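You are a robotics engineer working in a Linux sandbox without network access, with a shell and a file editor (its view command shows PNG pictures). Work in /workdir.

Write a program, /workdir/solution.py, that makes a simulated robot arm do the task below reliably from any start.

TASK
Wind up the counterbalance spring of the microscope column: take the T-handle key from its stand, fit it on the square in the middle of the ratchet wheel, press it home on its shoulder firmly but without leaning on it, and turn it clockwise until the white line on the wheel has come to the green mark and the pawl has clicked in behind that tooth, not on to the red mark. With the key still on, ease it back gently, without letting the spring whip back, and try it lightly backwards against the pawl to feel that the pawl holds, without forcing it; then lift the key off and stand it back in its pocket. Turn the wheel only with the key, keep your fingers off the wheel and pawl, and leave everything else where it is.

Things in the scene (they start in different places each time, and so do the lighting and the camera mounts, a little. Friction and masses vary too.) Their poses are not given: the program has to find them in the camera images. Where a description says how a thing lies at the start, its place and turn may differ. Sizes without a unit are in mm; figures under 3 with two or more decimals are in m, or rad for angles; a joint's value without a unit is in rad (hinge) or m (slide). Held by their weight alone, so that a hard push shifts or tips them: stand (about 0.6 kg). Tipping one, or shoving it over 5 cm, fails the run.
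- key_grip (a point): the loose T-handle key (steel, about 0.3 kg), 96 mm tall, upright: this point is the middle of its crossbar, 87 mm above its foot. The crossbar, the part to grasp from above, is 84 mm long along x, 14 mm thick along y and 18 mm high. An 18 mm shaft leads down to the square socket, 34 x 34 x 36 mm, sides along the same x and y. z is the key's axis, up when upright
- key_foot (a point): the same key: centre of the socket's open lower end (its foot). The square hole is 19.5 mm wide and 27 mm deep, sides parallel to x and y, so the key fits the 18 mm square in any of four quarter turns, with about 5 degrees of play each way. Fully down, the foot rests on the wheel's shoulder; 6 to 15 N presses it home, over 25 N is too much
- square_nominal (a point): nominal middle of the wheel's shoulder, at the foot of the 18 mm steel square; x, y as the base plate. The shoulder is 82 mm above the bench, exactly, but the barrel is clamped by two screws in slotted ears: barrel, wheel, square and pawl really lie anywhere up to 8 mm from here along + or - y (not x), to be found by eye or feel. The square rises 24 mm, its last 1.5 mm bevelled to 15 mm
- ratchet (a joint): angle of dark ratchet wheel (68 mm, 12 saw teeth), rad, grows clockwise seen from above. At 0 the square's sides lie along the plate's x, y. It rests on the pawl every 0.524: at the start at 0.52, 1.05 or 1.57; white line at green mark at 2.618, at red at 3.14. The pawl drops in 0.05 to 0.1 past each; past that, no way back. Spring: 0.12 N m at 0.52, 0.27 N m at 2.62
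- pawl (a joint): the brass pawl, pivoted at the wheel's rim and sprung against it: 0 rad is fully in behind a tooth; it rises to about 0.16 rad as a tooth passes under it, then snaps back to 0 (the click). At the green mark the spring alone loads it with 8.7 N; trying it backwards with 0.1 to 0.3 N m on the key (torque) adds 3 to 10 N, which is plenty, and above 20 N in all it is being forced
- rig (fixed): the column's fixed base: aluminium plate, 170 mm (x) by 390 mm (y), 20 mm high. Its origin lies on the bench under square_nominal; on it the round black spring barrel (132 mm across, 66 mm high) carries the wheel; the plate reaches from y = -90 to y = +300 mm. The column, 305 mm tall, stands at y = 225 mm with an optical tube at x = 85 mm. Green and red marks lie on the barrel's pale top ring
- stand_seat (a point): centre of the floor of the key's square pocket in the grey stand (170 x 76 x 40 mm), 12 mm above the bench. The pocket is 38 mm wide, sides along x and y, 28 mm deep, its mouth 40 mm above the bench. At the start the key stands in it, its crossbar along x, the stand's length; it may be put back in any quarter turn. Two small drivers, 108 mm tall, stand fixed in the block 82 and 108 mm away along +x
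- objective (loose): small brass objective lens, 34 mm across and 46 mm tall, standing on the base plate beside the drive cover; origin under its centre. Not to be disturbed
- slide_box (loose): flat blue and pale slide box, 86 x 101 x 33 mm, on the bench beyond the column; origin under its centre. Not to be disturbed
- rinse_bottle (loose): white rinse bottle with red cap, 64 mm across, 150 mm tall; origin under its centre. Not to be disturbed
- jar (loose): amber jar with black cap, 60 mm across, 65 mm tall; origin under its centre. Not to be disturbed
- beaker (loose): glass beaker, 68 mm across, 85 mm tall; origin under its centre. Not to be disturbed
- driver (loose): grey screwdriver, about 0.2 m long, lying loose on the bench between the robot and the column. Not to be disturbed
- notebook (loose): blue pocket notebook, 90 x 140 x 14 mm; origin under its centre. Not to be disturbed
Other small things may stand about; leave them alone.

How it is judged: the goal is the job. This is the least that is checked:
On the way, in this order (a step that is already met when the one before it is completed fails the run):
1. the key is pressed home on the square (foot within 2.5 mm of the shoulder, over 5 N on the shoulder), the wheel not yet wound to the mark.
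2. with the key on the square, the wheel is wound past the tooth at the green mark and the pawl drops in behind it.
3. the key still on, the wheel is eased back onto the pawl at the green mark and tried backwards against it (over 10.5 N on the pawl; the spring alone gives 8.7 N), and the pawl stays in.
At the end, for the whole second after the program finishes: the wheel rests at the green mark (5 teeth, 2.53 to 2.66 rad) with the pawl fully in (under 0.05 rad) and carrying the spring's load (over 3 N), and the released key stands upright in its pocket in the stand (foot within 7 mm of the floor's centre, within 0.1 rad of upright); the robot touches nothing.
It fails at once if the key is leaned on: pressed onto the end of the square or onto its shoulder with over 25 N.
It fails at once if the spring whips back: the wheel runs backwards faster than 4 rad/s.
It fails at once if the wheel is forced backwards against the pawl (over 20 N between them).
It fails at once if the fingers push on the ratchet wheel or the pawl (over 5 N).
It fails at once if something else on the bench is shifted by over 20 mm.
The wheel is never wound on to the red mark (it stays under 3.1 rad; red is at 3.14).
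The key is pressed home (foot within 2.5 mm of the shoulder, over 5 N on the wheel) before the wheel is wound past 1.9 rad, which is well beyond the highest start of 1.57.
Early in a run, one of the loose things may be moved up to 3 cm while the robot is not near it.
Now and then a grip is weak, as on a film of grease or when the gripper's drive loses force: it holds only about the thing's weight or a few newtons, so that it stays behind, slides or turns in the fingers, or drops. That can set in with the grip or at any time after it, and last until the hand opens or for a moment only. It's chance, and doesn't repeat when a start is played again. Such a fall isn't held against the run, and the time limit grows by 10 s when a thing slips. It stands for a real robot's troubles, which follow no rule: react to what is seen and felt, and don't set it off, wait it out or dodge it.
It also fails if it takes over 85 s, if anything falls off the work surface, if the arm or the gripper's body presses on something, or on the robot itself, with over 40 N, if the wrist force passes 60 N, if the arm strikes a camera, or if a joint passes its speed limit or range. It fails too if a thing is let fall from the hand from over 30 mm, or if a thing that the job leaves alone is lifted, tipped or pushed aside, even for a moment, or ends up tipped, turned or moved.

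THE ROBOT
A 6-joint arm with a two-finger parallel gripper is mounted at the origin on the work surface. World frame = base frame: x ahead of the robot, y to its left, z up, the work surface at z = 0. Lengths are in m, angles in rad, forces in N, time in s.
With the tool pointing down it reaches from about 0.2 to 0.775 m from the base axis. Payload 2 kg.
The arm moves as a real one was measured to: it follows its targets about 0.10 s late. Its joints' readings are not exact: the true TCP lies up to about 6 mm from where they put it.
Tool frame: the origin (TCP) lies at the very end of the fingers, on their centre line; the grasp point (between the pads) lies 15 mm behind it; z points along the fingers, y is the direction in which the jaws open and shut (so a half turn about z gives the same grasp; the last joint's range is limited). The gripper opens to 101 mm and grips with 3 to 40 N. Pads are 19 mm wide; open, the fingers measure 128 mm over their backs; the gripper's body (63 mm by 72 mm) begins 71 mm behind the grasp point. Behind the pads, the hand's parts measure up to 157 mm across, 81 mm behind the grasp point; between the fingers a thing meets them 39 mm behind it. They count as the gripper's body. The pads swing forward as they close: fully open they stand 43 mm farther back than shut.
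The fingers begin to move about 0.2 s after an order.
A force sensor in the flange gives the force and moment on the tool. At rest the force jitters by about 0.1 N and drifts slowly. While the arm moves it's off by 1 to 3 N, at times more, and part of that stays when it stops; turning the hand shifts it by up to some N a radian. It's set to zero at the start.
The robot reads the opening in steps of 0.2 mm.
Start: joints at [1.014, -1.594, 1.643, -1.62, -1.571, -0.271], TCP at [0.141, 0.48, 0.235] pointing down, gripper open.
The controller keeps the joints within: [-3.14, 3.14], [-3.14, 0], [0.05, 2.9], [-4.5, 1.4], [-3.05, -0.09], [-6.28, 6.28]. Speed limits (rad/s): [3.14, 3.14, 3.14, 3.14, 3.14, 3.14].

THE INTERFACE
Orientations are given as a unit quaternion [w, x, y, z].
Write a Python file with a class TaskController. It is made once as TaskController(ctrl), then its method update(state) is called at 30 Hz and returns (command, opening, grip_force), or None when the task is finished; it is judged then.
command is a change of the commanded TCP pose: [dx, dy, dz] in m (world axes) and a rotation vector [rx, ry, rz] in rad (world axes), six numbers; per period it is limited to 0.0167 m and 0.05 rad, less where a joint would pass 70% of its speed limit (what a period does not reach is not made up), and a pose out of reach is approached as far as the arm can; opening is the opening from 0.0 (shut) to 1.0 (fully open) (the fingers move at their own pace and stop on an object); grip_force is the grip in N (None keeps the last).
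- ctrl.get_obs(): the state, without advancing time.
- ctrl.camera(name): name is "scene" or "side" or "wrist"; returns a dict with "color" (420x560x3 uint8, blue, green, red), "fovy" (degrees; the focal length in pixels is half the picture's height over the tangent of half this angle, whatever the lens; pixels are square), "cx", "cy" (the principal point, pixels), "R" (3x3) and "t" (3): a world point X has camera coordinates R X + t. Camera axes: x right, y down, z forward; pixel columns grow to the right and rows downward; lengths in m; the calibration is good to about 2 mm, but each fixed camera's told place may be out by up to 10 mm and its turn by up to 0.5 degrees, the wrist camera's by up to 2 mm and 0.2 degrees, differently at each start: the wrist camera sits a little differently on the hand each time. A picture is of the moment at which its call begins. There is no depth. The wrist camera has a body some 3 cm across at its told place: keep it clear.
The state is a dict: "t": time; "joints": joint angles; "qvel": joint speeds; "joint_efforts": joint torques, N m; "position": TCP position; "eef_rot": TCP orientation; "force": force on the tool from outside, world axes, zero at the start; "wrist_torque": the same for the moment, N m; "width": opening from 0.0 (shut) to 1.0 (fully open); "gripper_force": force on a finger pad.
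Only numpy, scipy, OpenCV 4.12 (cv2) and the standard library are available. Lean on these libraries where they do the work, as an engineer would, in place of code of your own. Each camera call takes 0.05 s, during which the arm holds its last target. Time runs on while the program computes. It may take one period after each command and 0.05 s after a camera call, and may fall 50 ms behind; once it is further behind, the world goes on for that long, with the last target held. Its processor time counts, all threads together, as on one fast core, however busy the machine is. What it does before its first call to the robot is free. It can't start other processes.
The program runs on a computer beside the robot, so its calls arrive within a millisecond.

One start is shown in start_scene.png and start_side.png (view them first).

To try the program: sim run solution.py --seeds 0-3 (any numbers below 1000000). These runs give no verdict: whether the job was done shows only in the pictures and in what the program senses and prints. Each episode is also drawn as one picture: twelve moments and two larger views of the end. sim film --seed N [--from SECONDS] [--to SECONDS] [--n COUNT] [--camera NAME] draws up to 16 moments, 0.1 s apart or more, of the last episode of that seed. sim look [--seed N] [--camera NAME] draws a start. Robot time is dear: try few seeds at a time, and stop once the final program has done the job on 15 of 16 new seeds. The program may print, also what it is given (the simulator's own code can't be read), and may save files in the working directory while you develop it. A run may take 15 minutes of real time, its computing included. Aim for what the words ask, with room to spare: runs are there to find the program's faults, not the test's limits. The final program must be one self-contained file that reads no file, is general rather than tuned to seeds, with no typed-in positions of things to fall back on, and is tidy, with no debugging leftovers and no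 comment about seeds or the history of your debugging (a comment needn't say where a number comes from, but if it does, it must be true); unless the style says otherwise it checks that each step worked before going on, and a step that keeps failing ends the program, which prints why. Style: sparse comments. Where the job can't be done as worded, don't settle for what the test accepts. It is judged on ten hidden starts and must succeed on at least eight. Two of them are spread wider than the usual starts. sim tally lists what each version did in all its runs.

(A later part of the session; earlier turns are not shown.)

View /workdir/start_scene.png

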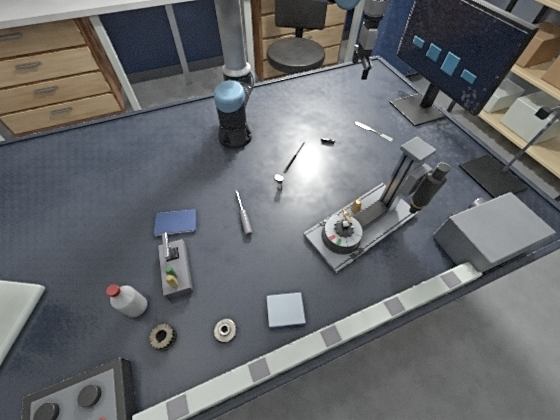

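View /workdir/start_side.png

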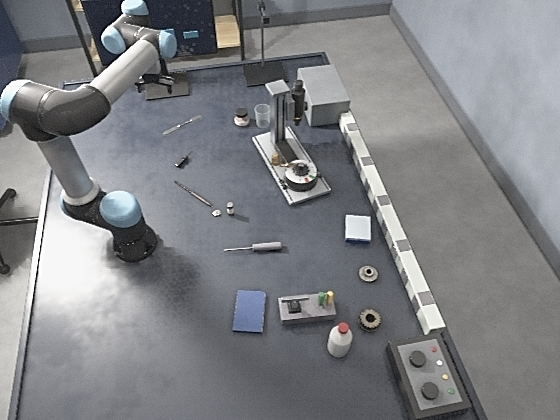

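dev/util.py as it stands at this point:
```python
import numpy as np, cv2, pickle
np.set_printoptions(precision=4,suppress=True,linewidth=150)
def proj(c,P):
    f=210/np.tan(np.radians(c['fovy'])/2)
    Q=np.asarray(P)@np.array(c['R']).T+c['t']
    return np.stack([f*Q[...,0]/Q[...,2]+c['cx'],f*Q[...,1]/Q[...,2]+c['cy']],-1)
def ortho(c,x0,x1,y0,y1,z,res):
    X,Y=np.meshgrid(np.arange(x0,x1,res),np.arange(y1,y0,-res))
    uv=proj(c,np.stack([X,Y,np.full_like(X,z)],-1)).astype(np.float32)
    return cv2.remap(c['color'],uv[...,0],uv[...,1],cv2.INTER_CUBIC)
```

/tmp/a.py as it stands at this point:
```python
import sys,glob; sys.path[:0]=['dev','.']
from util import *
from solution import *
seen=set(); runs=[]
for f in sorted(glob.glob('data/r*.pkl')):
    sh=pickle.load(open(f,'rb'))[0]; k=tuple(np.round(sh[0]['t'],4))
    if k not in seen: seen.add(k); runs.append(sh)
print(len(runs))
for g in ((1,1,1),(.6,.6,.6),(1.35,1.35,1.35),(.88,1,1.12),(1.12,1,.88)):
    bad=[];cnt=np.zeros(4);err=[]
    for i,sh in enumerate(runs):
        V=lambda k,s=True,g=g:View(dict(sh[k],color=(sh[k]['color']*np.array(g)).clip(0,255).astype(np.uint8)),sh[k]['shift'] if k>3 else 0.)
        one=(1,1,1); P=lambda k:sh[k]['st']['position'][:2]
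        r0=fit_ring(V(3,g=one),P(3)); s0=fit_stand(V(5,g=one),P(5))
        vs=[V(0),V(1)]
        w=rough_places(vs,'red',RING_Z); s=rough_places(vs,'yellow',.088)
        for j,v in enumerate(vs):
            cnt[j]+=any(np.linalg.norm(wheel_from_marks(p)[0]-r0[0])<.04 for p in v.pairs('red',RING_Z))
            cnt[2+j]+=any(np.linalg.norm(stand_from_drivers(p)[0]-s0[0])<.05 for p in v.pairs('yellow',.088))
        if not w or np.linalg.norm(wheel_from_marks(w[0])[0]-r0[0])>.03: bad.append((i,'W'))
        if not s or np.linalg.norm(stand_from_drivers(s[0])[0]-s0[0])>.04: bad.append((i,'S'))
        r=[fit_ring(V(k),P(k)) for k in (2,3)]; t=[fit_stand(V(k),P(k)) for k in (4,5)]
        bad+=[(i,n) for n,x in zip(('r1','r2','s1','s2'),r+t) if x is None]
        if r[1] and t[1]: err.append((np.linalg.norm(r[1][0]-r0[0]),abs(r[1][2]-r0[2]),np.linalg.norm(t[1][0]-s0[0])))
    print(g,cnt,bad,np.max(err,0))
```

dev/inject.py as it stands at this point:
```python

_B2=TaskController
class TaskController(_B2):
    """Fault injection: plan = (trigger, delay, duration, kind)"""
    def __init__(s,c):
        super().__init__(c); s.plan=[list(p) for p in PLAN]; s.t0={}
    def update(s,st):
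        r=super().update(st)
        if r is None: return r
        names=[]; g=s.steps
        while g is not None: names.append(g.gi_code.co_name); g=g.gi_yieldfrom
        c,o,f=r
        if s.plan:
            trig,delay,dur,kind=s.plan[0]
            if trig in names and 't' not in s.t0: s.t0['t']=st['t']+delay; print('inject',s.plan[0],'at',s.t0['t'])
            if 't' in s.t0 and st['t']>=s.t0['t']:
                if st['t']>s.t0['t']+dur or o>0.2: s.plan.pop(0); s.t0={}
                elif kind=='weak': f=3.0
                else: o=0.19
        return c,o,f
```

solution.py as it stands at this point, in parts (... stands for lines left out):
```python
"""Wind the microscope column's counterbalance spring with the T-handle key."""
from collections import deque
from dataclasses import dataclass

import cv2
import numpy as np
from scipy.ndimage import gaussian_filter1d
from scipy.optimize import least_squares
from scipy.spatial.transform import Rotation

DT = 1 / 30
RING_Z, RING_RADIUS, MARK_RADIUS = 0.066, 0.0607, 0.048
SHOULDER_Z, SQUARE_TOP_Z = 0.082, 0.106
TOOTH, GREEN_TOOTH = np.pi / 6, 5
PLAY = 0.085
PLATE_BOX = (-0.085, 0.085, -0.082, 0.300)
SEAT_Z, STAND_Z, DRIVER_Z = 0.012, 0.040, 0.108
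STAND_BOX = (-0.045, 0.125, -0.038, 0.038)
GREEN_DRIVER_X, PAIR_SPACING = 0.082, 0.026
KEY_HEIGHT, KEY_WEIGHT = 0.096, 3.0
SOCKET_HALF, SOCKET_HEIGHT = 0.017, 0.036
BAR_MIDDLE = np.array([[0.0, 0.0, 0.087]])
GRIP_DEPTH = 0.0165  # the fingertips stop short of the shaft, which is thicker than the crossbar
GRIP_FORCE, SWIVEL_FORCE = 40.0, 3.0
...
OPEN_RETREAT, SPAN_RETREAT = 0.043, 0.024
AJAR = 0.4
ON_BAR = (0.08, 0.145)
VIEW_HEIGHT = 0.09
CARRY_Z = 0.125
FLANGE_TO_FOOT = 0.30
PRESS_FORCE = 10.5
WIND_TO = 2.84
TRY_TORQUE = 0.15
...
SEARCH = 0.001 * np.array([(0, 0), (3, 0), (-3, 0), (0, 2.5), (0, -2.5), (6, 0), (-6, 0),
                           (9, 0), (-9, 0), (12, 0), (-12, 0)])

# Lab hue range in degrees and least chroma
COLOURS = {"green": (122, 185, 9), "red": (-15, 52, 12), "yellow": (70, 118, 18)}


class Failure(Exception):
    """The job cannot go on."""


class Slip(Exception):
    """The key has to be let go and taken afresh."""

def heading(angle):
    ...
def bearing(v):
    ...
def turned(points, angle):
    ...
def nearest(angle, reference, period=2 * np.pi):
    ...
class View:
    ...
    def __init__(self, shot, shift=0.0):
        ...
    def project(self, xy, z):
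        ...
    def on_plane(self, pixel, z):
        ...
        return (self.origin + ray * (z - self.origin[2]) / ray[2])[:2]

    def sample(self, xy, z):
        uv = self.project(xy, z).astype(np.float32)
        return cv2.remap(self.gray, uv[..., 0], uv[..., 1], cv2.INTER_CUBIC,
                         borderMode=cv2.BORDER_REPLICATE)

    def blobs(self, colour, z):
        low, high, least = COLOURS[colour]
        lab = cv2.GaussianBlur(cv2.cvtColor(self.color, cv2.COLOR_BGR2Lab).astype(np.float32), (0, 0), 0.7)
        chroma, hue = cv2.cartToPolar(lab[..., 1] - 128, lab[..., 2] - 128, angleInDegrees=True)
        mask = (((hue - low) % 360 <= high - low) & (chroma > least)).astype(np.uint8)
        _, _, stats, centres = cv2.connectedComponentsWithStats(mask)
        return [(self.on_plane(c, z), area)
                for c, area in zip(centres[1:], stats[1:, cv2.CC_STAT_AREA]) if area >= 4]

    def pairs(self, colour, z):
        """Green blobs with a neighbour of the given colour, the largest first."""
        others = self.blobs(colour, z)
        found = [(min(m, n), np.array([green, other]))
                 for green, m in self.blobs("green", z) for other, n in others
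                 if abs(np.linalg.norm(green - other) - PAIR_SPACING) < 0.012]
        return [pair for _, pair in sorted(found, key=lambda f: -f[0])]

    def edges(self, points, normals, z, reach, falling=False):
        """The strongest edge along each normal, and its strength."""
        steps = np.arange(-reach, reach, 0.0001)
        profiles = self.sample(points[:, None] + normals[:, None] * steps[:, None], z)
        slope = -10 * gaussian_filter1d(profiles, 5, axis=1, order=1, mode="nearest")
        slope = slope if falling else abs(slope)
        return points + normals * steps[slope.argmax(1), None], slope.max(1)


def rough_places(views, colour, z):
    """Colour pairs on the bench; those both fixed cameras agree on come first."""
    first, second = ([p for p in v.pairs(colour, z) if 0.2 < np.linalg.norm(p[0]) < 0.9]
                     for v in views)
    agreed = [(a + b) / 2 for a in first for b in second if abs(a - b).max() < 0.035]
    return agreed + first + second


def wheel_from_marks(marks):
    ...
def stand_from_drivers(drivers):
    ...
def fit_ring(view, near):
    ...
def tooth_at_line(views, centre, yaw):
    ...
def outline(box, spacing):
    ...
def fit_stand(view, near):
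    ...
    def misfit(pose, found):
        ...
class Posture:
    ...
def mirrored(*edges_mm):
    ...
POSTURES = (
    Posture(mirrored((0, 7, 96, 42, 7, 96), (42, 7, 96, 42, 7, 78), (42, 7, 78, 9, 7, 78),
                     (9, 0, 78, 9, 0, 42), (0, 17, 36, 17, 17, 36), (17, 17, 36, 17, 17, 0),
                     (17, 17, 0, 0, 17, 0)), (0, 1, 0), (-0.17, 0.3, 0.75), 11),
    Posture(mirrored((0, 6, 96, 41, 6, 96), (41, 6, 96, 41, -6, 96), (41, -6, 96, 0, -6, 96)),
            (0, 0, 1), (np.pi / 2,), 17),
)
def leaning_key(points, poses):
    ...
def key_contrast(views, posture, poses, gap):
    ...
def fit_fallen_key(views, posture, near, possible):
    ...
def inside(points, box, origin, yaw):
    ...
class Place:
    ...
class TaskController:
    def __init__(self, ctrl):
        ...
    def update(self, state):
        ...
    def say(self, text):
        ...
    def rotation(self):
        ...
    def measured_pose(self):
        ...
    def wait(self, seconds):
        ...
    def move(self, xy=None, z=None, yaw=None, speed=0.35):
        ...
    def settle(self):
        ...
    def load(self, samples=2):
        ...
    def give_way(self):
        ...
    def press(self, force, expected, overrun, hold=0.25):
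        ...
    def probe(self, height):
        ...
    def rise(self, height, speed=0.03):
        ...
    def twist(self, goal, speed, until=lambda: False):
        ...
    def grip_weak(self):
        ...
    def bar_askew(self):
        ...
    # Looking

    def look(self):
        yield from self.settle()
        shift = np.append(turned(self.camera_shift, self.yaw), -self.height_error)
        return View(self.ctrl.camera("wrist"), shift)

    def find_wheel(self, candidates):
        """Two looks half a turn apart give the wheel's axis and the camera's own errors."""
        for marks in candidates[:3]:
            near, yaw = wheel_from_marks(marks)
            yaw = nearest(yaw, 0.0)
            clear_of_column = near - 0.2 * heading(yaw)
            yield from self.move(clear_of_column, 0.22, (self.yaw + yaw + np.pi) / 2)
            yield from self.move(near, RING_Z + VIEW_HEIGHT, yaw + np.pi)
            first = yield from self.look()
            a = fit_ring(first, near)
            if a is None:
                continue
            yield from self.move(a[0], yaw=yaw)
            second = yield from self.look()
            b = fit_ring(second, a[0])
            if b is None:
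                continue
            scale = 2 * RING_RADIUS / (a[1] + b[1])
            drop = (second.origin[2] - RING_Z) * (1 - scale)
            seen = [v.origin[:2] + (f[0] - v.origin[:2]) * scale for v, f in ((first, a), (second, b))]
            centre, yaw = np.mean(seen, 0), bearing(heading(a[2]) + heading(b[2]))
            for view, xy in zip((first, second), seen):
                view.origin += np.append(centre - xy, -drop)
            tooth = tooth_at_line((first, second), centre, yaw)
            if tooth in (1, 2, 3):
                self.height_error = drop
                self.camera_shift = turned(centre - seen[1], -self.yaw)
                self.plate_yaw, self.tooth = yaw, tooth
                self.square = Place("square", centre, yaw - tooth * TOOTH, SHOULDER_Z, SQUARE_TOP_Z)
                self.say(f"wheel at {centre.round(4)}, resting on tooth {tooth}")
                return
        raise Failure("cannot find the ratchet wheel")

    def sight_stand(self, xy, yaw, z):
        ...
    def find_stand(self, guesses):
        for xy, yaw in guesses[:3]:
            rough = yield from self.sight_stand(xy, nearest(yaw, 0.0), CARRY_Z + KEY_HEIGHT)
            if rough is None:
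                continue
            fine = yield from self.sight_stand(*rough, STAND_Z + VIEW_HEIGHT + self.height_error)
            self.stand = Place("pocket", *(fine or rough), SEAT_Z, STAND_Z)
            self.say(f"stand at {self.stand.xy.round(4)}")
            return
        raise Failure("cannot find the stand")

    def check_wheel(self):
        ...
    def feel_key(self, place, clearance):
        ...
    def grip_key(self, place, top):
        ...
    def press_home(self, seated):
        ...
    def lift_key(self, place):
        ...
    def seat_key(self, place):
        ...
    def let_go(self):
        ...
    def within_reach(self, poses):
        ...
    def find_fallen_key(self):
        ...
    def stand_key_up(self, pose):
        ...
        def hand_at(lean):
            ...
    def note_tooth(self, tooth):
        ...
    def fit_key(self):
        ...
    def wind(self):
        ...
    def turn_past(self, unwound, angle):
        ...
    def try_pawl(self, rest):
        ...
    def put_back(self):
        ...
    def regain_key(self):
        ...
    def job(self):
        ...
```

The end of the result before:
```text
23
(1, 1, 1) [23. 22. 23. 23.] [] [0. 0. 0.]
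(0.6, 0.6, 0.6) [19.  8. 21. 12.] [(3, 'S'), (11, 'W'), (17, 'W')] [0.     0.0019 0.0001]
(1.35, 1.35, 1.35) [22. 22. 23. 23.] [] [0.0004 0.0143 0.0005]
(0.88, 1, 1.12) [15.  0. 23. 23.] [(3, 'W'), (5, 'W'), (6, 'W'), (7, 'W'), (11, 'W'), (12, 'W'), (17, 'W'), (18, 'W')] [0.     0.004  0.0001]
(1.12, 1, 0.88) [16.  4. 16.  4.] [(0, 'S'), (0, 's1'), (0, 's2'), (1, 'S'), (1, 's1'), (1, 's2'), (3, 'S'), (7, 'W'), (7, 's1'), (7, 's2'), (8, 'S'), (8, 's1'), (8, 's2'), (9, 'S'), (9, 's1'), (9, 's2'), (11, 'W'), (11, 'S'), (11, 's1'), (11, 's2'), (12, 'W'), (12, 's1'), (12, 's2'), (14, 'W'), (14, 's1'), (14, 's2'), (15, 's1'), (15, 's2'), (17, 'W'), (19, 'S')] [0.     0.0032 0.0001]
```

```bash
cd /workdir; python3 - <<'E'
s=open('solution.py').read()
a=s.index('    def blobs(');b=s.index('    def edges(')
s=s[:a]+'''    @cached_property
    def tint(self):
        """Chroma and hue against the surroundings, which takes out the colour of the light."""
        logs = cv2.GaussianBlur(np.log(self.color.astype(np.float32) + 20), (0, 0), 0.7)
        blue, green, red = cv2.split(logs)
        size = int(0.04 * self.focal / (self.origin[2] - RING_Z)) * 2 + 1
        axes = [np.clip(128 + 100 * axis, 0, 255) for axis in (red - green, (red + green) / 2 - blue)]
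        axes = [axis - cv2.medianBlur(axis.round().astype(np.uint8), size) for axis in axes]
        return cv2.cartToPolar(*axes, angleInDegrees=True)

    def blobs(self, colour, z, strictness):
        low, high, least = COLOURS[colour]
        chroma, hue = self.tint
        mask = ((hue - low) % 360 <= high - low) & (chroma > least * strictness)
        _, _, stats, centres = cv2.connectedComponentsWithStats(mask.astype(np.uint8))
        return [(self.on_plane(c, z), area)
                for c, area in zip(centres[1:], stats[1:, cv2.CC_STAT_AREA]) if area >= 4]

    def pairs(self, colour, z):
        """Green blobs with a neighbour of the given colour, the largest first."""
        for strictness in (1.0, 0.65):
            others = self.blobs(colour, z, strictness)
            found = [(min(m, n), np.array([green, other]))
                     for green, m in self.blobs("green", z, strictness) for other, n in others
                     if abs(np.linalg.norm(green - other) - PAIR_SPACING) < 0.012]
            yield from (pair for _, pair in sorted(found, key=lambda f: -f[0])[:4])

'''+s[b:]
s=s.replace('from dataclasses import dataclass\n','from dataclasses import dataclass\nfrom functools import cached_property\n')
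a=s.index('# Lab hue');b=s.index('class Failure')
s=s[:a]+'''# Hue range in degrees and least chroma
COLOURS = {"green": (125, 200, 16), "red": (-15, 42, 20), "yellow": (62, 112, 25)}


'''+s[b:]
open('solution.py','w').write(s)
E
python3 /tmp/a.py; cat > /tmp/b.py <<'E'
import sys,glob; sys.path[:0]=['dev','.']
from util import *
from solution import *
for f in sorted(glob.glob('data/r*.pkl'))[::3]:
    sh=pickle.load(open(f,'rb'))[0]
    r=fit_ring(View(sh[3]),sh[3]['st']['position'][:2]); s=fit_stand(View(sh[5],sh[5]['shift']),sh[5]['st']['position'][:2])
    o=[]
    for k,P,z in ((3,r[0]+.048*heading(r[2]-np.pi/3+.07),.066),(3,r[0]+.048*heading(r[2]-np.pi/2),.066),(5,s[0]+.082*heading(s[1]),.108),(5,s[0]+.108*heading(s[1]),.108)):
        v=View(sh[k]);u=v.project(P,z).astype(int);o+=[(int(v.tint[0][u[1],u[0]]),int(v.tint[1][u[1],u[0]]))]
    print(o)
E
python3 /tmp/b.py
```

```text
23
(1, 1, 1) [23. 22. 23. 23.] [] [0. 0. 0.]
(0.6, 0.6, 0.6) [23. 22. 23. 23.] [] [0.     0.0012 0.0001]
(1.35, 1.35, 1.35) [22. 21. 23. 23.] [] [0.0004 0.0126 0.0005]
(0.88, 1, 1.12) [23. 23. 23. 23.] [] [0.     0.0029 0.0001]
(1.12, 1, 0.88) [23. 23. 23. 23.] [] [0.     0.002  0.0001]
[(33, 153), (65, 27), (30, 159), (37, 80)]
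[(31, 153), (61, 27), (29, 158), (37, 76)]
[(36, 153), (66, 27), (32, 159), (36, 77)]
[(32, 154), (64, 27), (31, 161), (32, 86)]
[(34, 153), (72, 27), (31, 159), (38, 84)]
[(30, 154), (62, 27), (26, 161), (35, 80)]
[(35, 155), (62, 27), (28, 163), (37, 74)]
[(33, 154), (62, 27), (33, 162), (37, 78)]
[(34, 153), (67, 27), (33, 158), (38, 79)]
```

```bash
cd /workdir; python3 - <<'E'
s=open('solution.py').read()
s=s.replace('"red": (-15, 42, 20), "yellow": (62, 112, 25)','"red": (-10, 45, 20), "yellow": (58, 110, 22)')
s=s.replace('''    return agreed + first + second
''','''    places, repeats = [], []
    for pair in agreed + first + second:
        (repeats if any(abs(pair - p).max() < 0.035 for p in places) else places).append(pair)
    return places[:1] + repeats[:1] + places[1:2]
''').replace('np.linalg.norm(p[0]) < 0.9]','np.linalg.norm(p[0]) < 0.87]')
s=s.replace('"""Colour pairs on the bench; those both fixed cameras agree on come first."""','"""Up to three colour pairs to try; one that both fixed cameras agree on comes first."""')
s=s.replace('candidates[:3]','candidates').replace('guesses[:3]','guesses')
open('solution.py','w').write(s)
E
python3 /tmp/a.py; cat solution.py; awk 'length>110' solution.py
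```

```text
23
(1, 1, 1) [23. 22. 23. 23.] [] [0. 0. 0.]
(0.6, 0.6, 0.6) [23. 22. 23. 23.] [] [0.     0.0012 0.0001]
(1.35, 1.35, 1.35) [22. 21. 23. 23.] [] [0.0004 0.0126 0.0004]
(0.88, 1, 1.12) [23. 23. 23. 23.] [] [0.     0.0029 0.0001]
(1.12, 1, 0.88) [23. 23. 23. 23.] [] [0.     0.002  0.0001]
"""Wind the microscope column's counterbalance spring with the T-handle key."""
from collections import deque
from dataclasses import dataclass
from functools import cached_property

import cv2
import numpy as np
from scipy.ndimage import gaussian_filter1d
from scipy.optimize import least_squares
from scipy.spatial.transform import Rotation

DT = 1 / 30

RING_Z, RING_RADIUS, MARK_RADIUS = 0.066, 0.0607, 0.048
SHOULDER_Z, SQUARE_TOP_Z = 0.082, 0.106
TOOTH, GREEN_TOOTH = np.pi / 6, 5
PLAY = 0.085
PLATE_BOX = (-0.085, 0.085, -0.082, 0.300)
SEAT_Z, STAND_Z, DRIVER_Z = 0.012, 0.040, 0.108
STAND_BOX = (-0.045, 0.125, -0.038, 0.038)
GREEN_DRIVER_X, PAIR_SPACING = 0.082, 0.026
KEY_HEIGHT, KEY_WEIGHT = 0.096, 3.0
SOCKET_HALF, SOCKET_HEIGHT = 0.017, 0.036
BAR_MIDDLE = np.array([[0.0, 0.0, 0.087]])

GRIP_DEPTH = 0.0165  # the fingertips stop short of the shaft, which is thicker than the crossbar
GRIP_FORCE, SWIVEL_FORCE = 40.0, 3.0
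# How far back the fingertips stand when wide open, and when they span the crossbar's length
OPEN_RETREAT, SPAN_RETREAT = 0.043, 0.024
AJAR = 0.4
ON_BAR = (0.08, 0.145)
VIEW_HEIGHT = 0.09
CARRY_Z = 0.125
FLANGE_TO_FOOT = 0.30
PRESS_FORCE = 10.5
WIND_TO = 2.84
TRY_TORQUE = 0.15
# Offsets along and across the crossbar; a key can only slip along it
SEARCH = 0.001 * np.array([(0, 0), (3, 0), (-3, 0), (0, 2.5), (0, -2.5), (6, 0), (-6, 0),
                           (9, 0), (-9, 0), (12, 0), (-12, 0)])

# Hue range in degrees and least chroma
COLOURS = {"green": (125, 200, 16), "red": (-10, 45, 20), "yellow": (58, 110, 22)}


class Failure(Exception):
    """The job cannot go on."""


class Slip(Exception):
    """The key has to be let go and taken afresh."""


def heading(angle):
    return np.stack([np.cos(angle), np.sin(angle)], -1)


def bearing(v):
    return np.arctan2(v[..., 1], v[..., 0])


def turned(points, angle):
    c, s = np.cos(angle), np.sin(angle)
    return np.asarray(points) @ np.array([[c, s], [-s, c]])


def nearest(angle, reference, period=2 * np.pi):
    return angle + period * np.round((reference - angle) / period)


class View:
    """A picture, measured on horizontal planes of known height."""

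    def __init__(self, shot, shift=0.0):
        self.color = shot["color"]
        self.gray = self.color.astype(np.float32).mean(2)
        self.R = np.asarray(shot["R"])
        self.origin = -self.R.T @ shot["t"] + shift
        self.focal = self.gray.shape[0] / 2 / np.tan(np.radians(shot["fovy"]) / 2)
        self.principal = np.array([shot["cx"], shot["cy"]])

    def project(self, xy, z):
        points = np.concatenate([xy, np.broadcast_to(z, xy.shape[:-1])[..., None]], -1)
        q = (points - self.origin) @ self.R.T
        return q[..., :2] / q[..., 2:] * self.focal + self.principal

    def on_plane(self, pixel, z):
        ray = np.append((pixel - self.principal) / self.focal, 1) @ self.R
        return (self.origin + ray * (z - self.origin[2]) / ray[2])[:2]

    def sample(self, xy, z):
        uv = self.project(xy, z).astype(np.float32)
        return cv2.remap(self.gray, uv[..., 0], uv[..., 1], cv2.INTER_CUBIC,
                         borderMode=cv2.BORDER_REPLICATE)

    @cached_property
    def tint(self):
        """Chroma and hue against the surroundings, which takes out the colour of the light."""
        logs = cv2.GaussianBlur(np.log(self.color.astype(np.float32) + 20), (0, 0), 0.7)
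        blue, green, red = cv2.split(logs)
        size = int(0.04 * self.focal / (self.origin[2] - RING_Z)) * 2 + 1
        axes = [np.clip(128 + 100 * axis, 0, 255) for axis in (red - green, (red + green) / 2 - blue)]
        axes = [axis - cv2.medianBlur(axis.round().astype(np.uint8), size) for axis in axes]
        return cv2.cartToPolar(*axes, angleInDegrees=True)

    def blobs(self, colour, z, strictness):
        low, high, least = COLOURS[colour]
        chroma, hue = self.tint
        mask = ((hue - low) % 360 <= high - low) & (chroma > least * strictness)
        _, _, stats, centres = cv2.connectedComponentsWithStats(mask.astype(np.uint8))
        return [(self.on_plane(c, z), area)
                for c, area in zip(centres[1:], stats[1:, cv2.CC_STAT_AREA]) if area >= 4]

    def pairs(self, colour, z):
        """Green blobs with a neighbour of the given colour, the largest first."""
        for strictness in (1.0, 0.65):
            others = self.blobs(colour, z, strictness)
            found = [(min(m, n), np.array([green, other]))
                     for green, m in self.blobs("green", z, strictness) for other, n in others
                     if abs(np.linalg.norm(green - other) - PAIR_SPACING) < 0.012]
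            yield from (pair for _, pair in sorted(found, key=lambda f: -f[0])[:4])

    def edges(self, points, normals, z, reach, falling=False):
        """The strongest edge along each normal, and its strength."""
        steps = np.arange(-reach, reach, 0.0001)
        profiles = self.sample(points[:, None] + normals[:, None] * steps[:, None], z)
        slope = -10 * gaussian_filter1d(profiles, 5, axis=1, order=1, mode="nearest")
        slope = slope if falling else abs(slope)
        return points + normals * steps[slope.argmax(1), None], slope.max(1)


def rough_places(views, colour, z):
    """Up to three colour pairs to try; one that both fixed cameras agree on comes first."""
    first, second = ([p for p in v.pairs(colour, z) if 0.2 < np.linalg.norm(p[0]) < 0.87]
                     for v in views)
    agreed = [(a + b) / 2 for a in first for b in second if abs(a - b).max() < 0.035]
    places, repeats = [], []
    for pair in agreed + first + second:
        (repeats if any(abs(pair - p).max() < 0.035 for p in places) else places).append(pair)
    return places[:1] + repeats[:1] + places[1:2]


def wheel_from_marks(marks):
    green, red = marks
    yaw = bearing(green - red) - TOOTH / 2
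    outwards = heading(yaw - np.pi / 2 + TOOTH / 2)
    return marks.mean(0) - MARK_RADIUS * np.cos(TOOTH / 2) * outwards, yaw


def stand_from_drivers(drivers):
    green, yellow = drivers
    yaw = bearing(yellow - green)
    return green - GREEN_DRIVER_X * heading(yaw), yaw


def fit_ring(view, near):
    """Centre, apparent radius and plate yaw from the pale ring and its marks."""
    normals = heading(np.linspace(0, 2 * np.pi, 180, endpoint=False))
    for marks in view.pairs("red", RING_Z):
        circle = np.append(wheel_from_marks(marks)[0], RING_RADIUS)
        if np.linalg.norm(circle[:2] - near) > 0.06:
            continue
        for reach in (0.008, 0.004, 0.002):
            found, strength = view.edges(circle[:2] + circle[2] * normals, normals, RING_Z, reach, True)
            found = found[strength >= np.percentile(strength, 20)]
            fit = least_squares(lambda c: np.linalg.norm(found - c[:2], axis=1) - c[2],
                                circle, loss="cauchy", f_scale=0.0003)
            circle = fit.x
        if np.mean(abs(fit.fun) < 0.0006) > 0.6 and abs(circle[2] / RING_RADIUS - 1) < 0.06:
            return circle[:2], circle[2], bearing(marks.mean(0) - circle[:2]) + np.pi / 2 - TOOTH / 2
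    return None


def tooth_at_line(views, centre, yaw):
    """The tooth the wheel rests on, from the white line on it."""
    angles = np.arange(0, 2 * np.pi, 0.01)
    spokes = heading(yaw + np.pi / 2 - angles)[:, None] * np.linspace(0.021, 0.026, 6)[:, None]
    light = np.min([v.sample(centre + spokes, SHOULDER_Z).mean(1) for v in views], 0)
    light = gaussian_filter1d(light, 8, mode="wrap")
    return round(angles[light.argmax()] / TOOTH) if light.max() > 1.25 * np.median(light) else None


def outline(box, spacing):
    x0, x1, y0, y1 = box
    points, normals = [], []
    for x, sign in ((x0, -1), (x1, 1)):
        for y in np.arange(y0 + 0.003, y1 - 0.002, spacing):
            points.append((x, y))
            normals.append((sign, 0))
    for y, sign in ((y0, -1), (y1, 1)):
        for x in np.arange(x0 + 0.003, x1 - 0.002, spacing):
            points.append((x, y))
            normals.append((0, sign))
    return np.array(points), np.array(normals, float)


def fit_stand(view, near):
    """Pocket centre and yaw from the outline of the stand's top."""
    points, normals = outline(STAND_BOX, 0.002)

    def misfit(pose, found):
        gaps = ((turned(found - pose[:2], -pose[2]) - points * pose[3]) * normals).sum(1)
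        return np.append(gaps, np.full(10, 0.04 * (pose[3] - 1)))

    for drivers in view.pairs("yellow", DRIVER_Z - 0.01):
        centre, yaw = stand_from_drivers(drivers)
        if np.linalg.norm(centre - near) > 0.08:
            continue
        pose = np.array([*centre, yaw, 1.0])
        for reach in (0.008, 0.004, 0.002):
            found, _ = view.edges(pose[:2] + turned(points * pose[3], pose[2]),
                                  turned(normals, pose[2]), STAND_Z, reach)
            fit = least_squares(misfit, pose, loss="cauchy", f_scale=reach / 6, args=(found,))
            pose = fit.x
        if np.mean(abs(fit.fun) < 0.0007) > 0.55 and abs(pose[3] - 1) < 0.04:
            return pose[:2], nearest(pose[2], 0.0)
    return None


@dataclass
class Posture:
    """A way for a fallen key to rest, with the edges it then shows from above (key frame)."""
    edges: np.ndarray
    up: tuple
    leans: tuple
    least_contrast: float


def mirrored(*edges_mm):
    edges = 0.001 * np.reshape(edges_mm, (-1, 2, 3))
    return np.concatenate([edges, edges * (-1, 1, 1)])


POSTURES = (
    Posture(mirrored((0, 7, 96, 42, 7, 96), (42, 7, 96, 42, 7, 78), (42, 7, 78, 9, 7, 78),
                     (9, 0, 78, 9, 0, 42), (0, 17, 36, 17, 17, 36), (17, 17, 36, 17, 17, 0),
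                     (17, 17, 0, 0, 17, 0)), (0, 1, 0), (-0.17, 0.3, 0.75), 11),
    Posture(mirrored((0, 6, 96, 41, 6, 96), (41, 6, 96, 41, -6, 96), (41, -6, 96, 0, -6, 96)),
            (0, 0, 1), (np.pi / 2,), 17),
)


def leaning_key(points, poses):
    """Where points of a fallen key lie; a pose is its foot's edge (x, y), bearing and lean."""
    x, y, z = points.T
    along, lean = heading(poses[:, 2:3]), poses[:, 3:4]
    y = y + SOCKET_HALF
    out = z * np.cos(lean) - y * np.sin(lean)
    up = z * np.sin(lean) + y * np.cos(lean) + SOCKET_HEIGHT * np.maximum(0, -np.sin(lean))
    return poses[:, None, :2] + out[..., None] * along + x[:, None] * turned(along, np.pi / 2), up


def key_contrast(views, posture, poses, gap):
    """How well the outline of a key in each pose is borne out by edges in the pictures."""
    shares = np.array([0.15, 0.5, 0.85])[:, None]
    start, end = posture.edges[:, :1], posture.edges[:, 1:]
    points = start + shares * (end - start)
    normals = np.cross(end - start, posture.up)
    normals *= gap / np.linalg.norm(normals, axis=-1, keepdims=True)
    sides = [leaning_key((points + sign * normals).reshape(-1, 3), poses) for sign in (1, -1)]
    steps = np.array([(v.sample(*sides[0]) - v.sample(*sides[1])).reshape(len(poses), -1, 3) for v in views])
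    return np.exp(np.log(abs(np.median(steps, -1)).clip(2, 25)).mean((0, 2)))


def fit_fallen_key(views, posture, near, possible):
    """Search a grid of poses, then jostle the best of them; the confidence and pose found."""
    grid = np.mgrid[-0.16:0.16:0.006, -0.16:0.16:0.006].reshape(2, -1).T + near
    poses = []
    for direction in np.arange(0, 2 * np.pi, np.pi / 16):
        for lean in posture.leans:
            batch = np.c_[grid, np.tile((direction, lean), (len(grid), 1))]
            batch = batch[possible(batch)]
            poses.extend(batch[np.argsort(key_contrast(views[:1], posture, batch, 0.004))[-4:]])
    poses = np.array(poses)
    random = np.random.default_rng(0)
    for gap in np.geomspace(0.004, 0.0012, 24):
        trials = poses + random.normal(size=(8, *poses.shape)) * (gap * np.array([0.6, 0.6, 12, 25]))
        trials[0] = poses
        trials[..., 3] = trials[..., 3].clip(min(posture.leans), max(posture.leans))
        flat = trials.reshape(-1, 4)
        scores = (key_contrast(views, posture, flat, gap) * possible(flat)).reshape(8, -1)
        keep = np.argsort(-scores.max(0))[:round(0.9 * len(poses))]
        poses = trials[scores.argmax(0), np.arange(len(poses))][keep]
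    return scores.max() / posture.least_contrast, poses[0]


def inside(points, box, origin, yaw):
    x, y = turned(points - origin, -yaw).T
    return (box[0] < x) & (x < box[1]) & (box[2] < y) & (y < box[3])


@dataclass
class Place:
    """Somewhere the key can stand: its axis, its turn, and the heights of its floor and mouth."""
    name: str
    xy: np.ndarray
    yaw: float
    floor: float
    mouth: float


class TaskController:
    def __init__(self, ctrl):
        self.ctrl = ctrl
        self.state = ctrl.get_obs()
        self.position, rotation = self.sent = self.measured_pose()
        self.yaw = float(bearing(rotation.as_matrix()[:, 0]))
        self.opening, self.grip = 1.0, GRIP_FORCE
        self.holding = False
        self.readings = deque(maxlen=10)
        self.zero = np.zeros(6)
        self.camera_shift = np.zeros(2)
        self.height_error = 0.0
        self.hang = None
        self.square = self.stand = None
        self.plate_yaw = self.tooth = None
        self.wound = False
        self.steps = self.job()

    def update(self, state):
        self.state = state
        self.readings.append(np.r_[state["force"], state["wrist_torque"]])
        try:
            if np.linalg.norm(state["force"]) > 40:
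                raise Failure("the hand has run into something")
            if self.holding and state["width"] < ON_BAR[0]:
                self.holding = False
                self.steps.throw(Slip("the key has left the fingers"))
            else:
                next(self.steps)
        except StopIteration:
            return None
        except Failure as failure:
            self.say(f"giving up: {failure}")
            return None
        rotation = self.rotation()
        command = np.r_[self.position - self.sent[0], (rotation * self.sent[1].inv()).as_rotvec()]
        self.sent = self.position.copy(), rotation
        return command, self.opening, self.grip

    def say(self, text):
        print(f"{self.state['t']:5.1f} s  {text}")

    # Moving and feeling

    def rotation(self):
        return Rotation.from_euler("xz", [np.pi, self.yaw])

    def measured_pose(self):
        return (np.array(self.state["position"], float),
                Rotation.from_quat(self.state["eef_rot"], scalar_first=True))

    def wait(self, seconds):
        for _ in range(round(seconds / DT)):
            yield

    def move(self, xy=None, z=None, yaw=None, speed=0.35):
        goal = np.r_[self.position[:2] if xy is None else xy, self.position[2] if z is None else z]
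        travel = goal - self.position
< truncated lines 366-431 >
...sition[2] + speed * DT)
            self.give_way()
            yield

    def twist(self, goal, speed, until=lambda: False):
        """Turn the key on the square, yielding sideways."""
        rate = 0.0
        while abs(goal - self.yaw) > 1e-6 and not until():
            left = goal - self.yaw
            rate = min(rate + DT, speed, 0.05 + 3 * abs(left))
            self.yaw += np.clip(left, -rate * DT, rate * DT)
            self.give_way()
            yield

    def grip_weak(self):
        return self.state["gripper_force"] < GRIP_FORCE / 2

    def bar_askew(self):
        return self.state["width"] > ON_BAR[1]

    # Looking

    def look(self):
        yield from self.settle()
        shift = np.append(turned(self.camera_shift, self.yaw), -self.height_error)
        return View(self.ctrl.camera("wrist"), shift)

    def find_wheel(self, candidates):
        """Two looks half a turn apart give the wheel's axis and the camera's own errors."""
        for marks in candidates:
            near, yaw = wheel_from_marks(marks)
            yaw = nearest(yaw, 0.0)
            clear_of_column = near - 0.2 * heading(yaw)
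            yield from self.move(clear_of_column, 0.22, (self.yaw + yaw + np.pi) / 2)
            yield from self.move(near, RING_Z + VIEW_HEIGHT, yaw + np.pi)
            first = yield from self.look()
            a = fit_ring(first, near)
            if a is None:
                continue
            yield from self.move(a[0], yaw=yaw)
            second = yield from self.look()
            b = fit_ring(second, a[0])
            if b is None:
                continue
            scale = 2 * RING_RADIUS / (a[1] + b[1])
            drop = (second.origin[2] - RING_Z) * (1 - scale)
            seen = [v.origin[:2] + (f[0] - v.origin[:2]) * scale for v, f in ((first, a), (second, b))]
            centre, yaw = np.mean(seen, 0), bearing(heading(a[2]) + heading(b[2]))
            for view, xy in zip((first, second), seen):
                view.origin += np.append(centre - xy, -drop)
            tooth = tooth_at_line((first, second), centre, yaw)
            if tooth in (1, 2, 3):
                self.height_error = drop
                self.camera_shift = turned(centre - seen[1], -self.yaw)
                self.plate_yaw, self.tooth = yaw, tooth
                self.square = Place("square", centre, yaw - tooth * TOOTH, SHOULDER_Z, SQUARE_TOP_Z)
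                self.say(f"wheel at {centre.round(4)}, resting on tooth {tooth}")
                return
        raise Failure("cannot find the ratchet wheel")

    def sight_stand(self, xy, yaw, z):
        yield from self.move(xy, z, yaw)
        return fit_stand((yield from self.look()), xy)

    def find_stand(self, guesses):
        for xy, yaw in guesses:
            rough = yield from self.sight_stand(xy, nearest(yaw, 0.0), CARRY_Z + KEY_HEIGHT)
            if rough is None:
                continue
            fine = yield from self.sight_stand(*rough, STAND_Z + VIEW_HEIGHT + self.height_error)
            self.stand = Place("pocket", *(fine or rough), SEAT_Z, STAND_Z)
            self.say(f"stand at {self.stand.xy.round(4)}")
            return
        raise Failure("cannot find the stand")

    def check_wheel(self):
        yaw = self.plate_yaw
        yield from self.move(z=self.hang + CARRY_Z)
        yield from self.move(self.square.xy - 0.04 * heading(yaw), RING_Z + VIEW_HEIGHT, yaw)
        tooth = tooth_at_line([(yield from self.look())], self.square.xy, yaw)
        if tooth != GREEN_TOOTH:
            raise Failure(f"the white line is not seen at the green mark (tooth {tooth})")

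    # Handling the key

    def feel_key(self, place, clearance):
        """Touch the top of the crossbar; its height, or None if it is not there."""
        error = self.height_error if self.hang is None else self.hang + GRIP_DEPTH - KEY_HEIGHT
        expected = place.floor + KEY_HEIGHT + error
        yield from self.move(place.xy, expected + clearance, nearest(place.yaw, self.yaw, np.pi / 2))
        self.opening = 0.0
        yield from self.wait(0.2 + 0.6 * self.state["width"])
        yield from self.settle()
        if not (yield from self.press(5.0, expected, 0.008, hold=0.15)):
            return None
        top = self.state["position"][2]
        if self.hang is None:
            self.hang = top - GRIP_DEPTH - place.floor
        return top

    def grip_key(self, place, top):
        self.opening = AJAR
        yield from self.move(place.xy, top + 0.002)
        yield from self.wait(0.25)
        yield from self.move(z=top - GRIP_DEPTH, speed=0.06)
        yield from self.settle()
        self.opening = 0.0
        yield from self.wait(0.6)
        if not ON_BAR[0] < self.state["width"] < ON_BAR[1]:
            raise Slip("the fingers did not close on the crossbar")
        self.holding = True
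        # A key that stands on its own floor adds its weight to what the hand presses
        self.zero[2] -= KEY_WEIGHT
        yield from self.press_home(top - GRIP_DEPTH)

    def press_home(self, seated):
        """Press the standing key down; a weak grip shows by sliding."""
        if not (yield from self.press(PRESS_FORCE, seated, 0.0018, hold=0.35)) or self.grip_weak():
            raise Slip("the grip is weak")

    def lift_key(self, place):
        yield from self.rise(self.position[2] + 0.008)
        yield from self.rise(self.hang + place.mouth, 0.06)
        yield from self.move(z=self.hang + CARRY_Z)

    def seat_key(self, place):
        """Lower the key by feel, searching if it lands on the rim; the height where it rests."""
        seated = self.hang + place.floor
        for offset in SEARCH:
            yield from self.move(place.xy + turned(offset, self.yaw))
            if not (yield from self.press(6.5, seated, 0.005)):
                raise Slip("the key slides up in the fingers")
            if self.position[2] < self.hang + place.mouth - 0.005:
                return self.state["position"][2]
            self.say(f"the key missed the {place.name}")
            yield from self.rise(self.position[2] + 0.004)
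        raise Failure(f"the key will not go home at the {place.name}")

    def let_go(self):
        self.holding = False
        self.opening = AJAR
        yield from self.wait(0.55)
        yield from self.move(z=self.position[2] + 0.05)

    def within_reach(self, poses):
        """Fallen keys that have their foot on the bench and their crossbar clear of the wheel."""
        bars = leaning_key(BAR_MIDDLE, poses)[0][:, 0]
        return (~inside(poses[:, :2], PLATE_BOX, self.square.xy, self.plate_yaw)
                & ~inside(poses[:, :2], STAND_BOX, self.stand.xy, self.stand.yaw)
                & (np.linalg.norm(bars - self.square.xy, axis=1) > RING_RADIUS + 0.005))

    def find_fallen_key(self):
        self.opening = 1.0
        yield from self.move(z=self.hang + CARRY_Z + 0.02)
        # The key rebounds from the barrel or the stand towards the gap between them
        near = 0.7 * self.position[:2] + 0.3 * (self.square.xy + self.stand.xy) / 2
        views = []
        for side in (-0.05, 0.05):
            yield from self.move(near + turned((-0.03, side), self.plate_yaw), yaw=self.plate_yaw)
            views.append((yield from self.look()))
        confidence, pose = max((fit_fallen_key(views, posture, near, self.within_reach)
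                                for posture in POSTURES), key=lambda fit: fit[0])
        if confidence < 1:
            raise Failure("cannot find the fallen key")
        return pose

    def stand_key_up(self, pose):
        """Hold the crossbar lightly by its ends and swing it up over the edge of the foot."""
        def hand_at(lean):
            xy, z = leaning_key(BAR_MIDDLE, np.array([[*pose[:3], lean]]))
            bench = self.hang + GRIP_DEPTH - KEY_HEIGHT
            return np.append(xy, z + bench - SPAN_RETREAT - 0.005)

        start = hand_at(pose[3])
        yield from self.move(start[:2], SQUARE_TOP_Z, nearest(pose[2], self.yaw, np.pi))
        yield from self.move(z=DRIVER_Z - OPEN_RETREAT + 0.01)
        yield from self.settle()
        if (yield from self.probe(start[2])):
            raise Failure("no room for the fingers around the fallen key")
        self.opening, self.grip = 0.7, SWIVEL_FORCE
        yield from self.wait(0.9)
        if not 0.78 < self.state["width"] < 0.9:
            raise Failure("the fingers did not close on the ends of the crossbar")
        for share in (1 - np.cos(np.linspace(0, np.pi, round(2.5 / DT)))) / 2:
            self.position = hand_at(pose[3] + share * (np.pi / 2 - pose[3]))
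            yield
        yield from self.wait(0.3)
        self.opening = 1.0
        yield from self.wait(0.7)
        self.grip = GRIP_FORCE
        yield from self.move(z=SQUARE_TOP_Z + 0.02)

    # The job

    def note_tooth(self, tooth):
        self.tooth = tooth
        self.square.yaw = self.plate_yaw - tooth * TOOTH

    def fit_key(self):
        halfway = self.stand.yaw + (GREEN_TOOTH - self.tooth) * TOOTH / 2
        yaw = nearest(self.square.yaw, halfway, np.pi / 2)
        yield from self.move(self.square.xy, yaw=yaw)
        yield from self.settle()
        seated = yield from self.seat_key(self.square)
        if abs(seated - self.hang - SHOULDER_Z) > 0.0035:
            raise Slip("the key has shifted in the fingers")
        yield from self.press_home(seated)
        self.say(f"key pressed home with {self.load(6)[2]:.1f} N")

    def wind(self):
        """Wind past the green tooth, ease back, and try the pawl."""
        unwound = nearest(self.square.yaw, self.yaw, np.pi / 2) + self.tooth * TOOTH
        rest = unwound - GREEN_TOOTH * TOOTH
        seated = self.state["position"][2]
        yield from self.rise(self.position[2] + 0.002, 0.008)
        for extra in (0.0, 0.06, 0.1):
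            if self.tooth < GREEN_TOOTH:
                yield from self.turn_past(unwound, WIND_TO + extra)
                yield from self.twist(rest, 0.25)
            torque = yield from self.try_pawl(rest)
            if torque is not None:
                self.note_tooth(GREEN_TOOTH)
                self.wound = True
                self.say(f"the pawl holds against {torque:.2f} N m")
                yield from self.press_home(seated)
                return
            self.note_tooth(GREEN_TOOTH - 1)
        raise Failure("the pawl does not hold at the green mark")

    def turn_past(self, unwound, angle):
        goal = unwound - angle - PLAY
        while self.yaw > goal + 1e-6:
            yield from self.twist(goal, 0.6, lambda: self.bar_askew() or self.load()[5] > 0.9)
            if self.load()[5] > 0.9:
                raise Failure("the wheel is jammed")
            if self.bar_askew():
                # The spring is prising the jaws open: follow the key back to the pawl
                yield from self.twist(unwound - self.tooth * TOOTH, 0.3, lambda: not self.bar_askew())
                if self.grip_weak():
                    self.note_tooth(max(self.tooth, int((unwound - self.yaw) / TOOTH)))
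                    yield from self.twist(unwound - self.tooth * TOOTH, 0.25)
                    raise Slip("the key turns in the fingers")
        yield from self.wait(0.2)

    def try_pawl(self, rest):
        """From the slack of the socket, turn backwards; the torque borne, or None if it gives."""
        yield from self.wait(0.35)
        self.zero[5] += self.load(6)[5]
        yield from self.twist(rest + PLAY / 2, 0.2, lambda: -self.load()[5] > TRY_TORQUE / 2)
        yield from self.twist(rest + PLAY + 0.12, 0.05,
                              lambda: -self.load()[5] > TRY_TORQUE or self.grip_weak())
        yield from self.wait(0.5)
        torque, weak = -self.load(8)[5], self.grip_weak()
        yield from self.twist(rest, 0.3)
        if weak:
            self.note_tooth(GREEN_TOOTH)
            raise Slip("the grip is too weak to try the pawl")
        return torque if torque > 0.11 else None

    def put_back(self):
        seen = yield from self.sight_stand(self.stand.xy, self.stand.yaw, self.hang + CARRY_Z)
        if seen is not None and np.linalg.norm(seen[0] - self.stand.xy) > 0.003:
            self.stand.xy, self.stand.yaw = seen
        yield from self.move(self.stand.xy, self.hang + STAND_Z + GRIP_DEPTH, self.stand.yaw)
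        seated = yield from self.seat_key(self.stand)
        if abs(seated - self.hang - SEAT_Z) > 0.0035:
            raise Slip("the key has shifted in the fingers")
        yield from self.let_go()

    def regain_key(self):
        """Let go, and get the key standing with the hand above it; its place and the height of its top."""
        yield from self.let_go()
        for place in (self.square, self.stand):
            if np.linalg.norm(place.xy - self.position[:2]) < 0.02:
                top = yield from self.feel_key(place, 0.032)
                if top is not None:
                    return place, top
        self.say("the key has fallen")
        pose = yield from self.find_fallen_key()
        if pose[3] < 1.5:
            yield from self.stand_key_up(pose)
        place = Place("bench", pose[:2] - SOCKET_HALF * heading(pose[2]),
                      nearest(pose[2] + np.pi / 2, self.stand.yaw, np.pi), 0.0, 0.01)
        yield from self.move(place.xy, yaw=place.yaw)
        top = yield from self.feel_key(place, 0.012)
        if top is None:
            raise Failure("the fallen key would not stand up")
        return place, top

    def job(self):
        views = [View(self.ctrl.camera(name)) for name in ("scene", "side")]
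        yield from self.find_wheel(rough_places(views, "red", RING_Z))
        yield from self.find_stand([stand_from_drivers(pair)
                                    for pair in rough_places(views, "yellow", DRIVER_Z - 0.02)])
        place = self.stand
        top = yield from self.feel_key(place, 0.008)
        if top is None:
            raise Failure("the key is not in its stand")
        for _ in range(5):
            down = top - GRIP_DEPTH - self.hang < place.floor + 0.0035
            if self.wound and down and place is self.stand:
                break
            try:
                yield from self.grip_key(place, top)
                if not self.wound:
                    if place is not self.square or not down:
                        yield from self.lift_key(place)
                        yield from self.fit_key()
                    place = self.square
                    yield from self.wind()
                yield from self.lift_key(place)
                yield from self.put_back()
                break
            except Slip as slip:
                self.say(f"{slip}; taking it again")
                place, top = yield from self.regain_key()
        else:
            raise Failure("the key keeps slipping")
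        yield from self.check_wheel()
        self.say("done: the white line is at the green mark and the key is in its pocket")
```

```bash
cd /workdir; python3 - <<'E'
s=open('solution.py').read()
def rep(a,b):
    global s
    assert a in s,a
    s=s.replace(a,b)
rep('''        self.position, rotation = self.sent = self.measured_pose()
''','''        self.position, rotation = self.measured_pose()
        self.sent = self.position.copy(), rotation
''')
rep("self.hang = None\n","self.hang = None  # height of the TCP above the held key's foot, found by touch\n")
rep("a key can only slip along it","a key slips mostly along it")
rep("ON_BAR = (0.08, 0.145)","ON_BAR = (0.08, 0.145)  # openings at which the pads lie flat on the crossbar")
rep("WIND_TO = 2.84\nTRY_TORQUE = 0.15","WIND_TO = 2.84  # past the click at green, well short of red\nTRY_TORQUE, PROVEN_TORQUE, FELT_TORQUE = 0.15, 0.11, 0.05")
rep('''        yield from self.rise(self.position[2] + 0.008)
        yield from self.rise(self.hang + place.mouth, 0.06)
        yield from self.move(z=self.hang + CARRY_Z)
''','''        for stage in (self.rise(self.position[2] + 0.008), self.rise(self.hang + place.mouth, 0.06),
                      self.move(z=self.hang + CARRY_Z)):
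            yield from stage
            if self.grip_weak():
                yield from self.seat_key(place)
                raise Slip("the grip is too weak to carry the key")
''')
rep('''        seated = self.hang + place.floor
        for offset in SEARCH:
            yield from self.move(place.xy + turned(offset, self.yaw))
''','''        seated = self.hang + place.floor
        above = self.hang + place.mouth + GRIP_DEPTH
        for offset in SEARCH:
            yield from self.move(place.xy + turned(offset, self.yaw), min(self.position[2], above))
''')
rep('''        yield from self.move(self.stand.xy, self.hang + STAND_Z + GRIP_DEPTH, self.stand.yaw)
''','''            yield from self.move(self.stand.xy, yaw=self.stand.yaw)
''')
a=s.index('            torque = yield from self.try_pawl(rest)');b=s.index('    def put_back')
s=s[:a]+'''            torque = yield from self.try_pawl(rest)
            if torque is None:
                self.note_tooth(GREEN_TOOTH - 1)
                continue
            self.note_tooth(GREEN_TOOTH)
            if torque < PROVEN_TORQUE:
                raise Slip("the grip is too weak to try the pawl")
            self.wound = True
            self.say(f"the pawl holds against {torque:.2f} N m")
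            yield from self.press_home(seated)
            return
        raise Failure("the pawl does not hold at the green mark")

    def turn_past(self, unwound, angle):
        goal = unwound - angle - PLAY
        while self.yaw > goal + 1e-6:
            yield from self.twist(goal, 0.6, lambda: self.bar_askew() or self.load()[5] > 0.9)
            if self.load()[5] > 0.9:
                raise Failure("the wheel is jammed")
            if self.bar_askew():
                # The spring is prising the jaws open: follow the key back until it lies flat again
                yield from self.twist(unwound - self.tooth * TOOTH, 0.3, lambda: not self.bar_askew())
                if self.grip_weak():
                    yield from self.ease_onto_pawl(unwound)
                    raise Slip("the key turns in the fingers")
        yield from self.wait(0.2)

    def ease_onto_pawl(self, unwound):
        """Ease back until the pawl is felt to carry the spring, so that the key can be let go."""
        for tooth in range(int((unwound - self.yaw) / TOOTH), self.tooth, -1):
            yield from self.twist(unwound - tooth * TOOTH, 0.25)
            if (yield from self.try_pawl(unwound - tooth * TOOTH)) is not None:
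                self.note_tooth(tooth)
                return
        yield from self.twist(unwound - self.tooth * TOOTH, 0.25)

    def try_pawl(self, rest):
        """From the slack of the socket, turn backwards; the torque borne, or None if nothing resists."""
        def enough():
            return -self.load()[5] > (FELT_TORQUE if self.grip_weak() else TRY_TORQUE) or self.bar_askew()

        yield from self.wait(0.35)
        self.zero[5] += self.load(6)[5]
        yield from self.twist(rest + PLAY / 2, 0.2, lambda: -self.load()[5] > FELT_TORQUE)
        yield from self.twist(rest + PLAY + 0.12, 0.05, enough)
        yield from self.wait(0.5)
        torque = -self.load(8)[5]
        resisted = torque > FELT_TORQUE or self.bar_askew()
        yield from self.twist(rest, 0.3)
        return torque if resisted else None

'''+s[b:]
rep('''            return -self.load()[5] > (FELT_TORQUE if self.grip_weak() else TRY_TORQUE) or self.bar_askew()''','''            limit = 1.5 * FELT_TORQUE if self.grip_weak() else TRY_TORQUE
            return -self.load()[5] > limit or self.bar_askew()''')
open('solution.py','w').write(s)
t=open('dev/inject.py').read().replace("elif kind=='weak': f=3.0","elif kind=='weak': f=3.0\n                elif kind=='half': f=11.0")
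open('dev/inject.py','w').write(t)
E
. dev/fn.sh
mkinj "[('turn_past',1.2,99,'half'),('lift_key',0.35,99,'weak')]"; sim run dev/run.py --seeds 26
mkinj "[('put_back',0.3,0.25,'open')]"; sim run dev/run.py --seeds 24
```

```text
seed 26: ran (64.3 s)
  peaks (forces smoothed over 0.04 s; joint_speed as a share of its limit): {'wrist_N': 9.88, 'joint_speed': 0.51}
  printed:
    data/r9216308895.pkl
      6.8 s  wheel at [0.6267 0.0765], resting on tooth 3
      9.8 s  stand at [ 0.5732 -0.2797]
     23.3 s  key pressed home with 9.8 N
    inject ['turn_past', 1.2, 99, 'half'] at 24.8
     32.6 s  the pawl holds against 0.12 N m
     33.3 s  the grip is weak; taking it again
    inject ['lift_key', 0.35, 99, 'weak'] at 41.5833
     43.7 s  the grip is too weak to carry the key; taking it again
     63.0 s  done: the white line is at the green mark and the key is in its pocket
seed 26 drawn, picture: /workdir/pics/film_31_26.png
1 run
seed 24: ran (75.48 s, 2.41 s of it while the program computed)
  peaks (forces smoothed over 0.04 s; joint_speed as a share of its limit): {'wrist_N': 10.15, 'joint_speed': 0.65}
  printed:
    data/r9264695218.pkl
      6.6 s  wheel at [0.4863 0.0661], resting on tooth 1
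      9.6 s  stand at [ 0.578  -0.2487]
     22.7 s  key pressed home with 10.0 N
     33.7 s  the pawl holds against 0.14 N m
    inject ['put_back', 0.3, 0.25, 'open'] at 35.5333
     36.1 s  the key has left the fingers; taking it again
     37.2 s  the key has fallen
     74.1 s  done: the white line is at the green mark and the key is in its pocket
seed 24 drawn, picture: /workdir/pics/film_32_24.png
1 run
```

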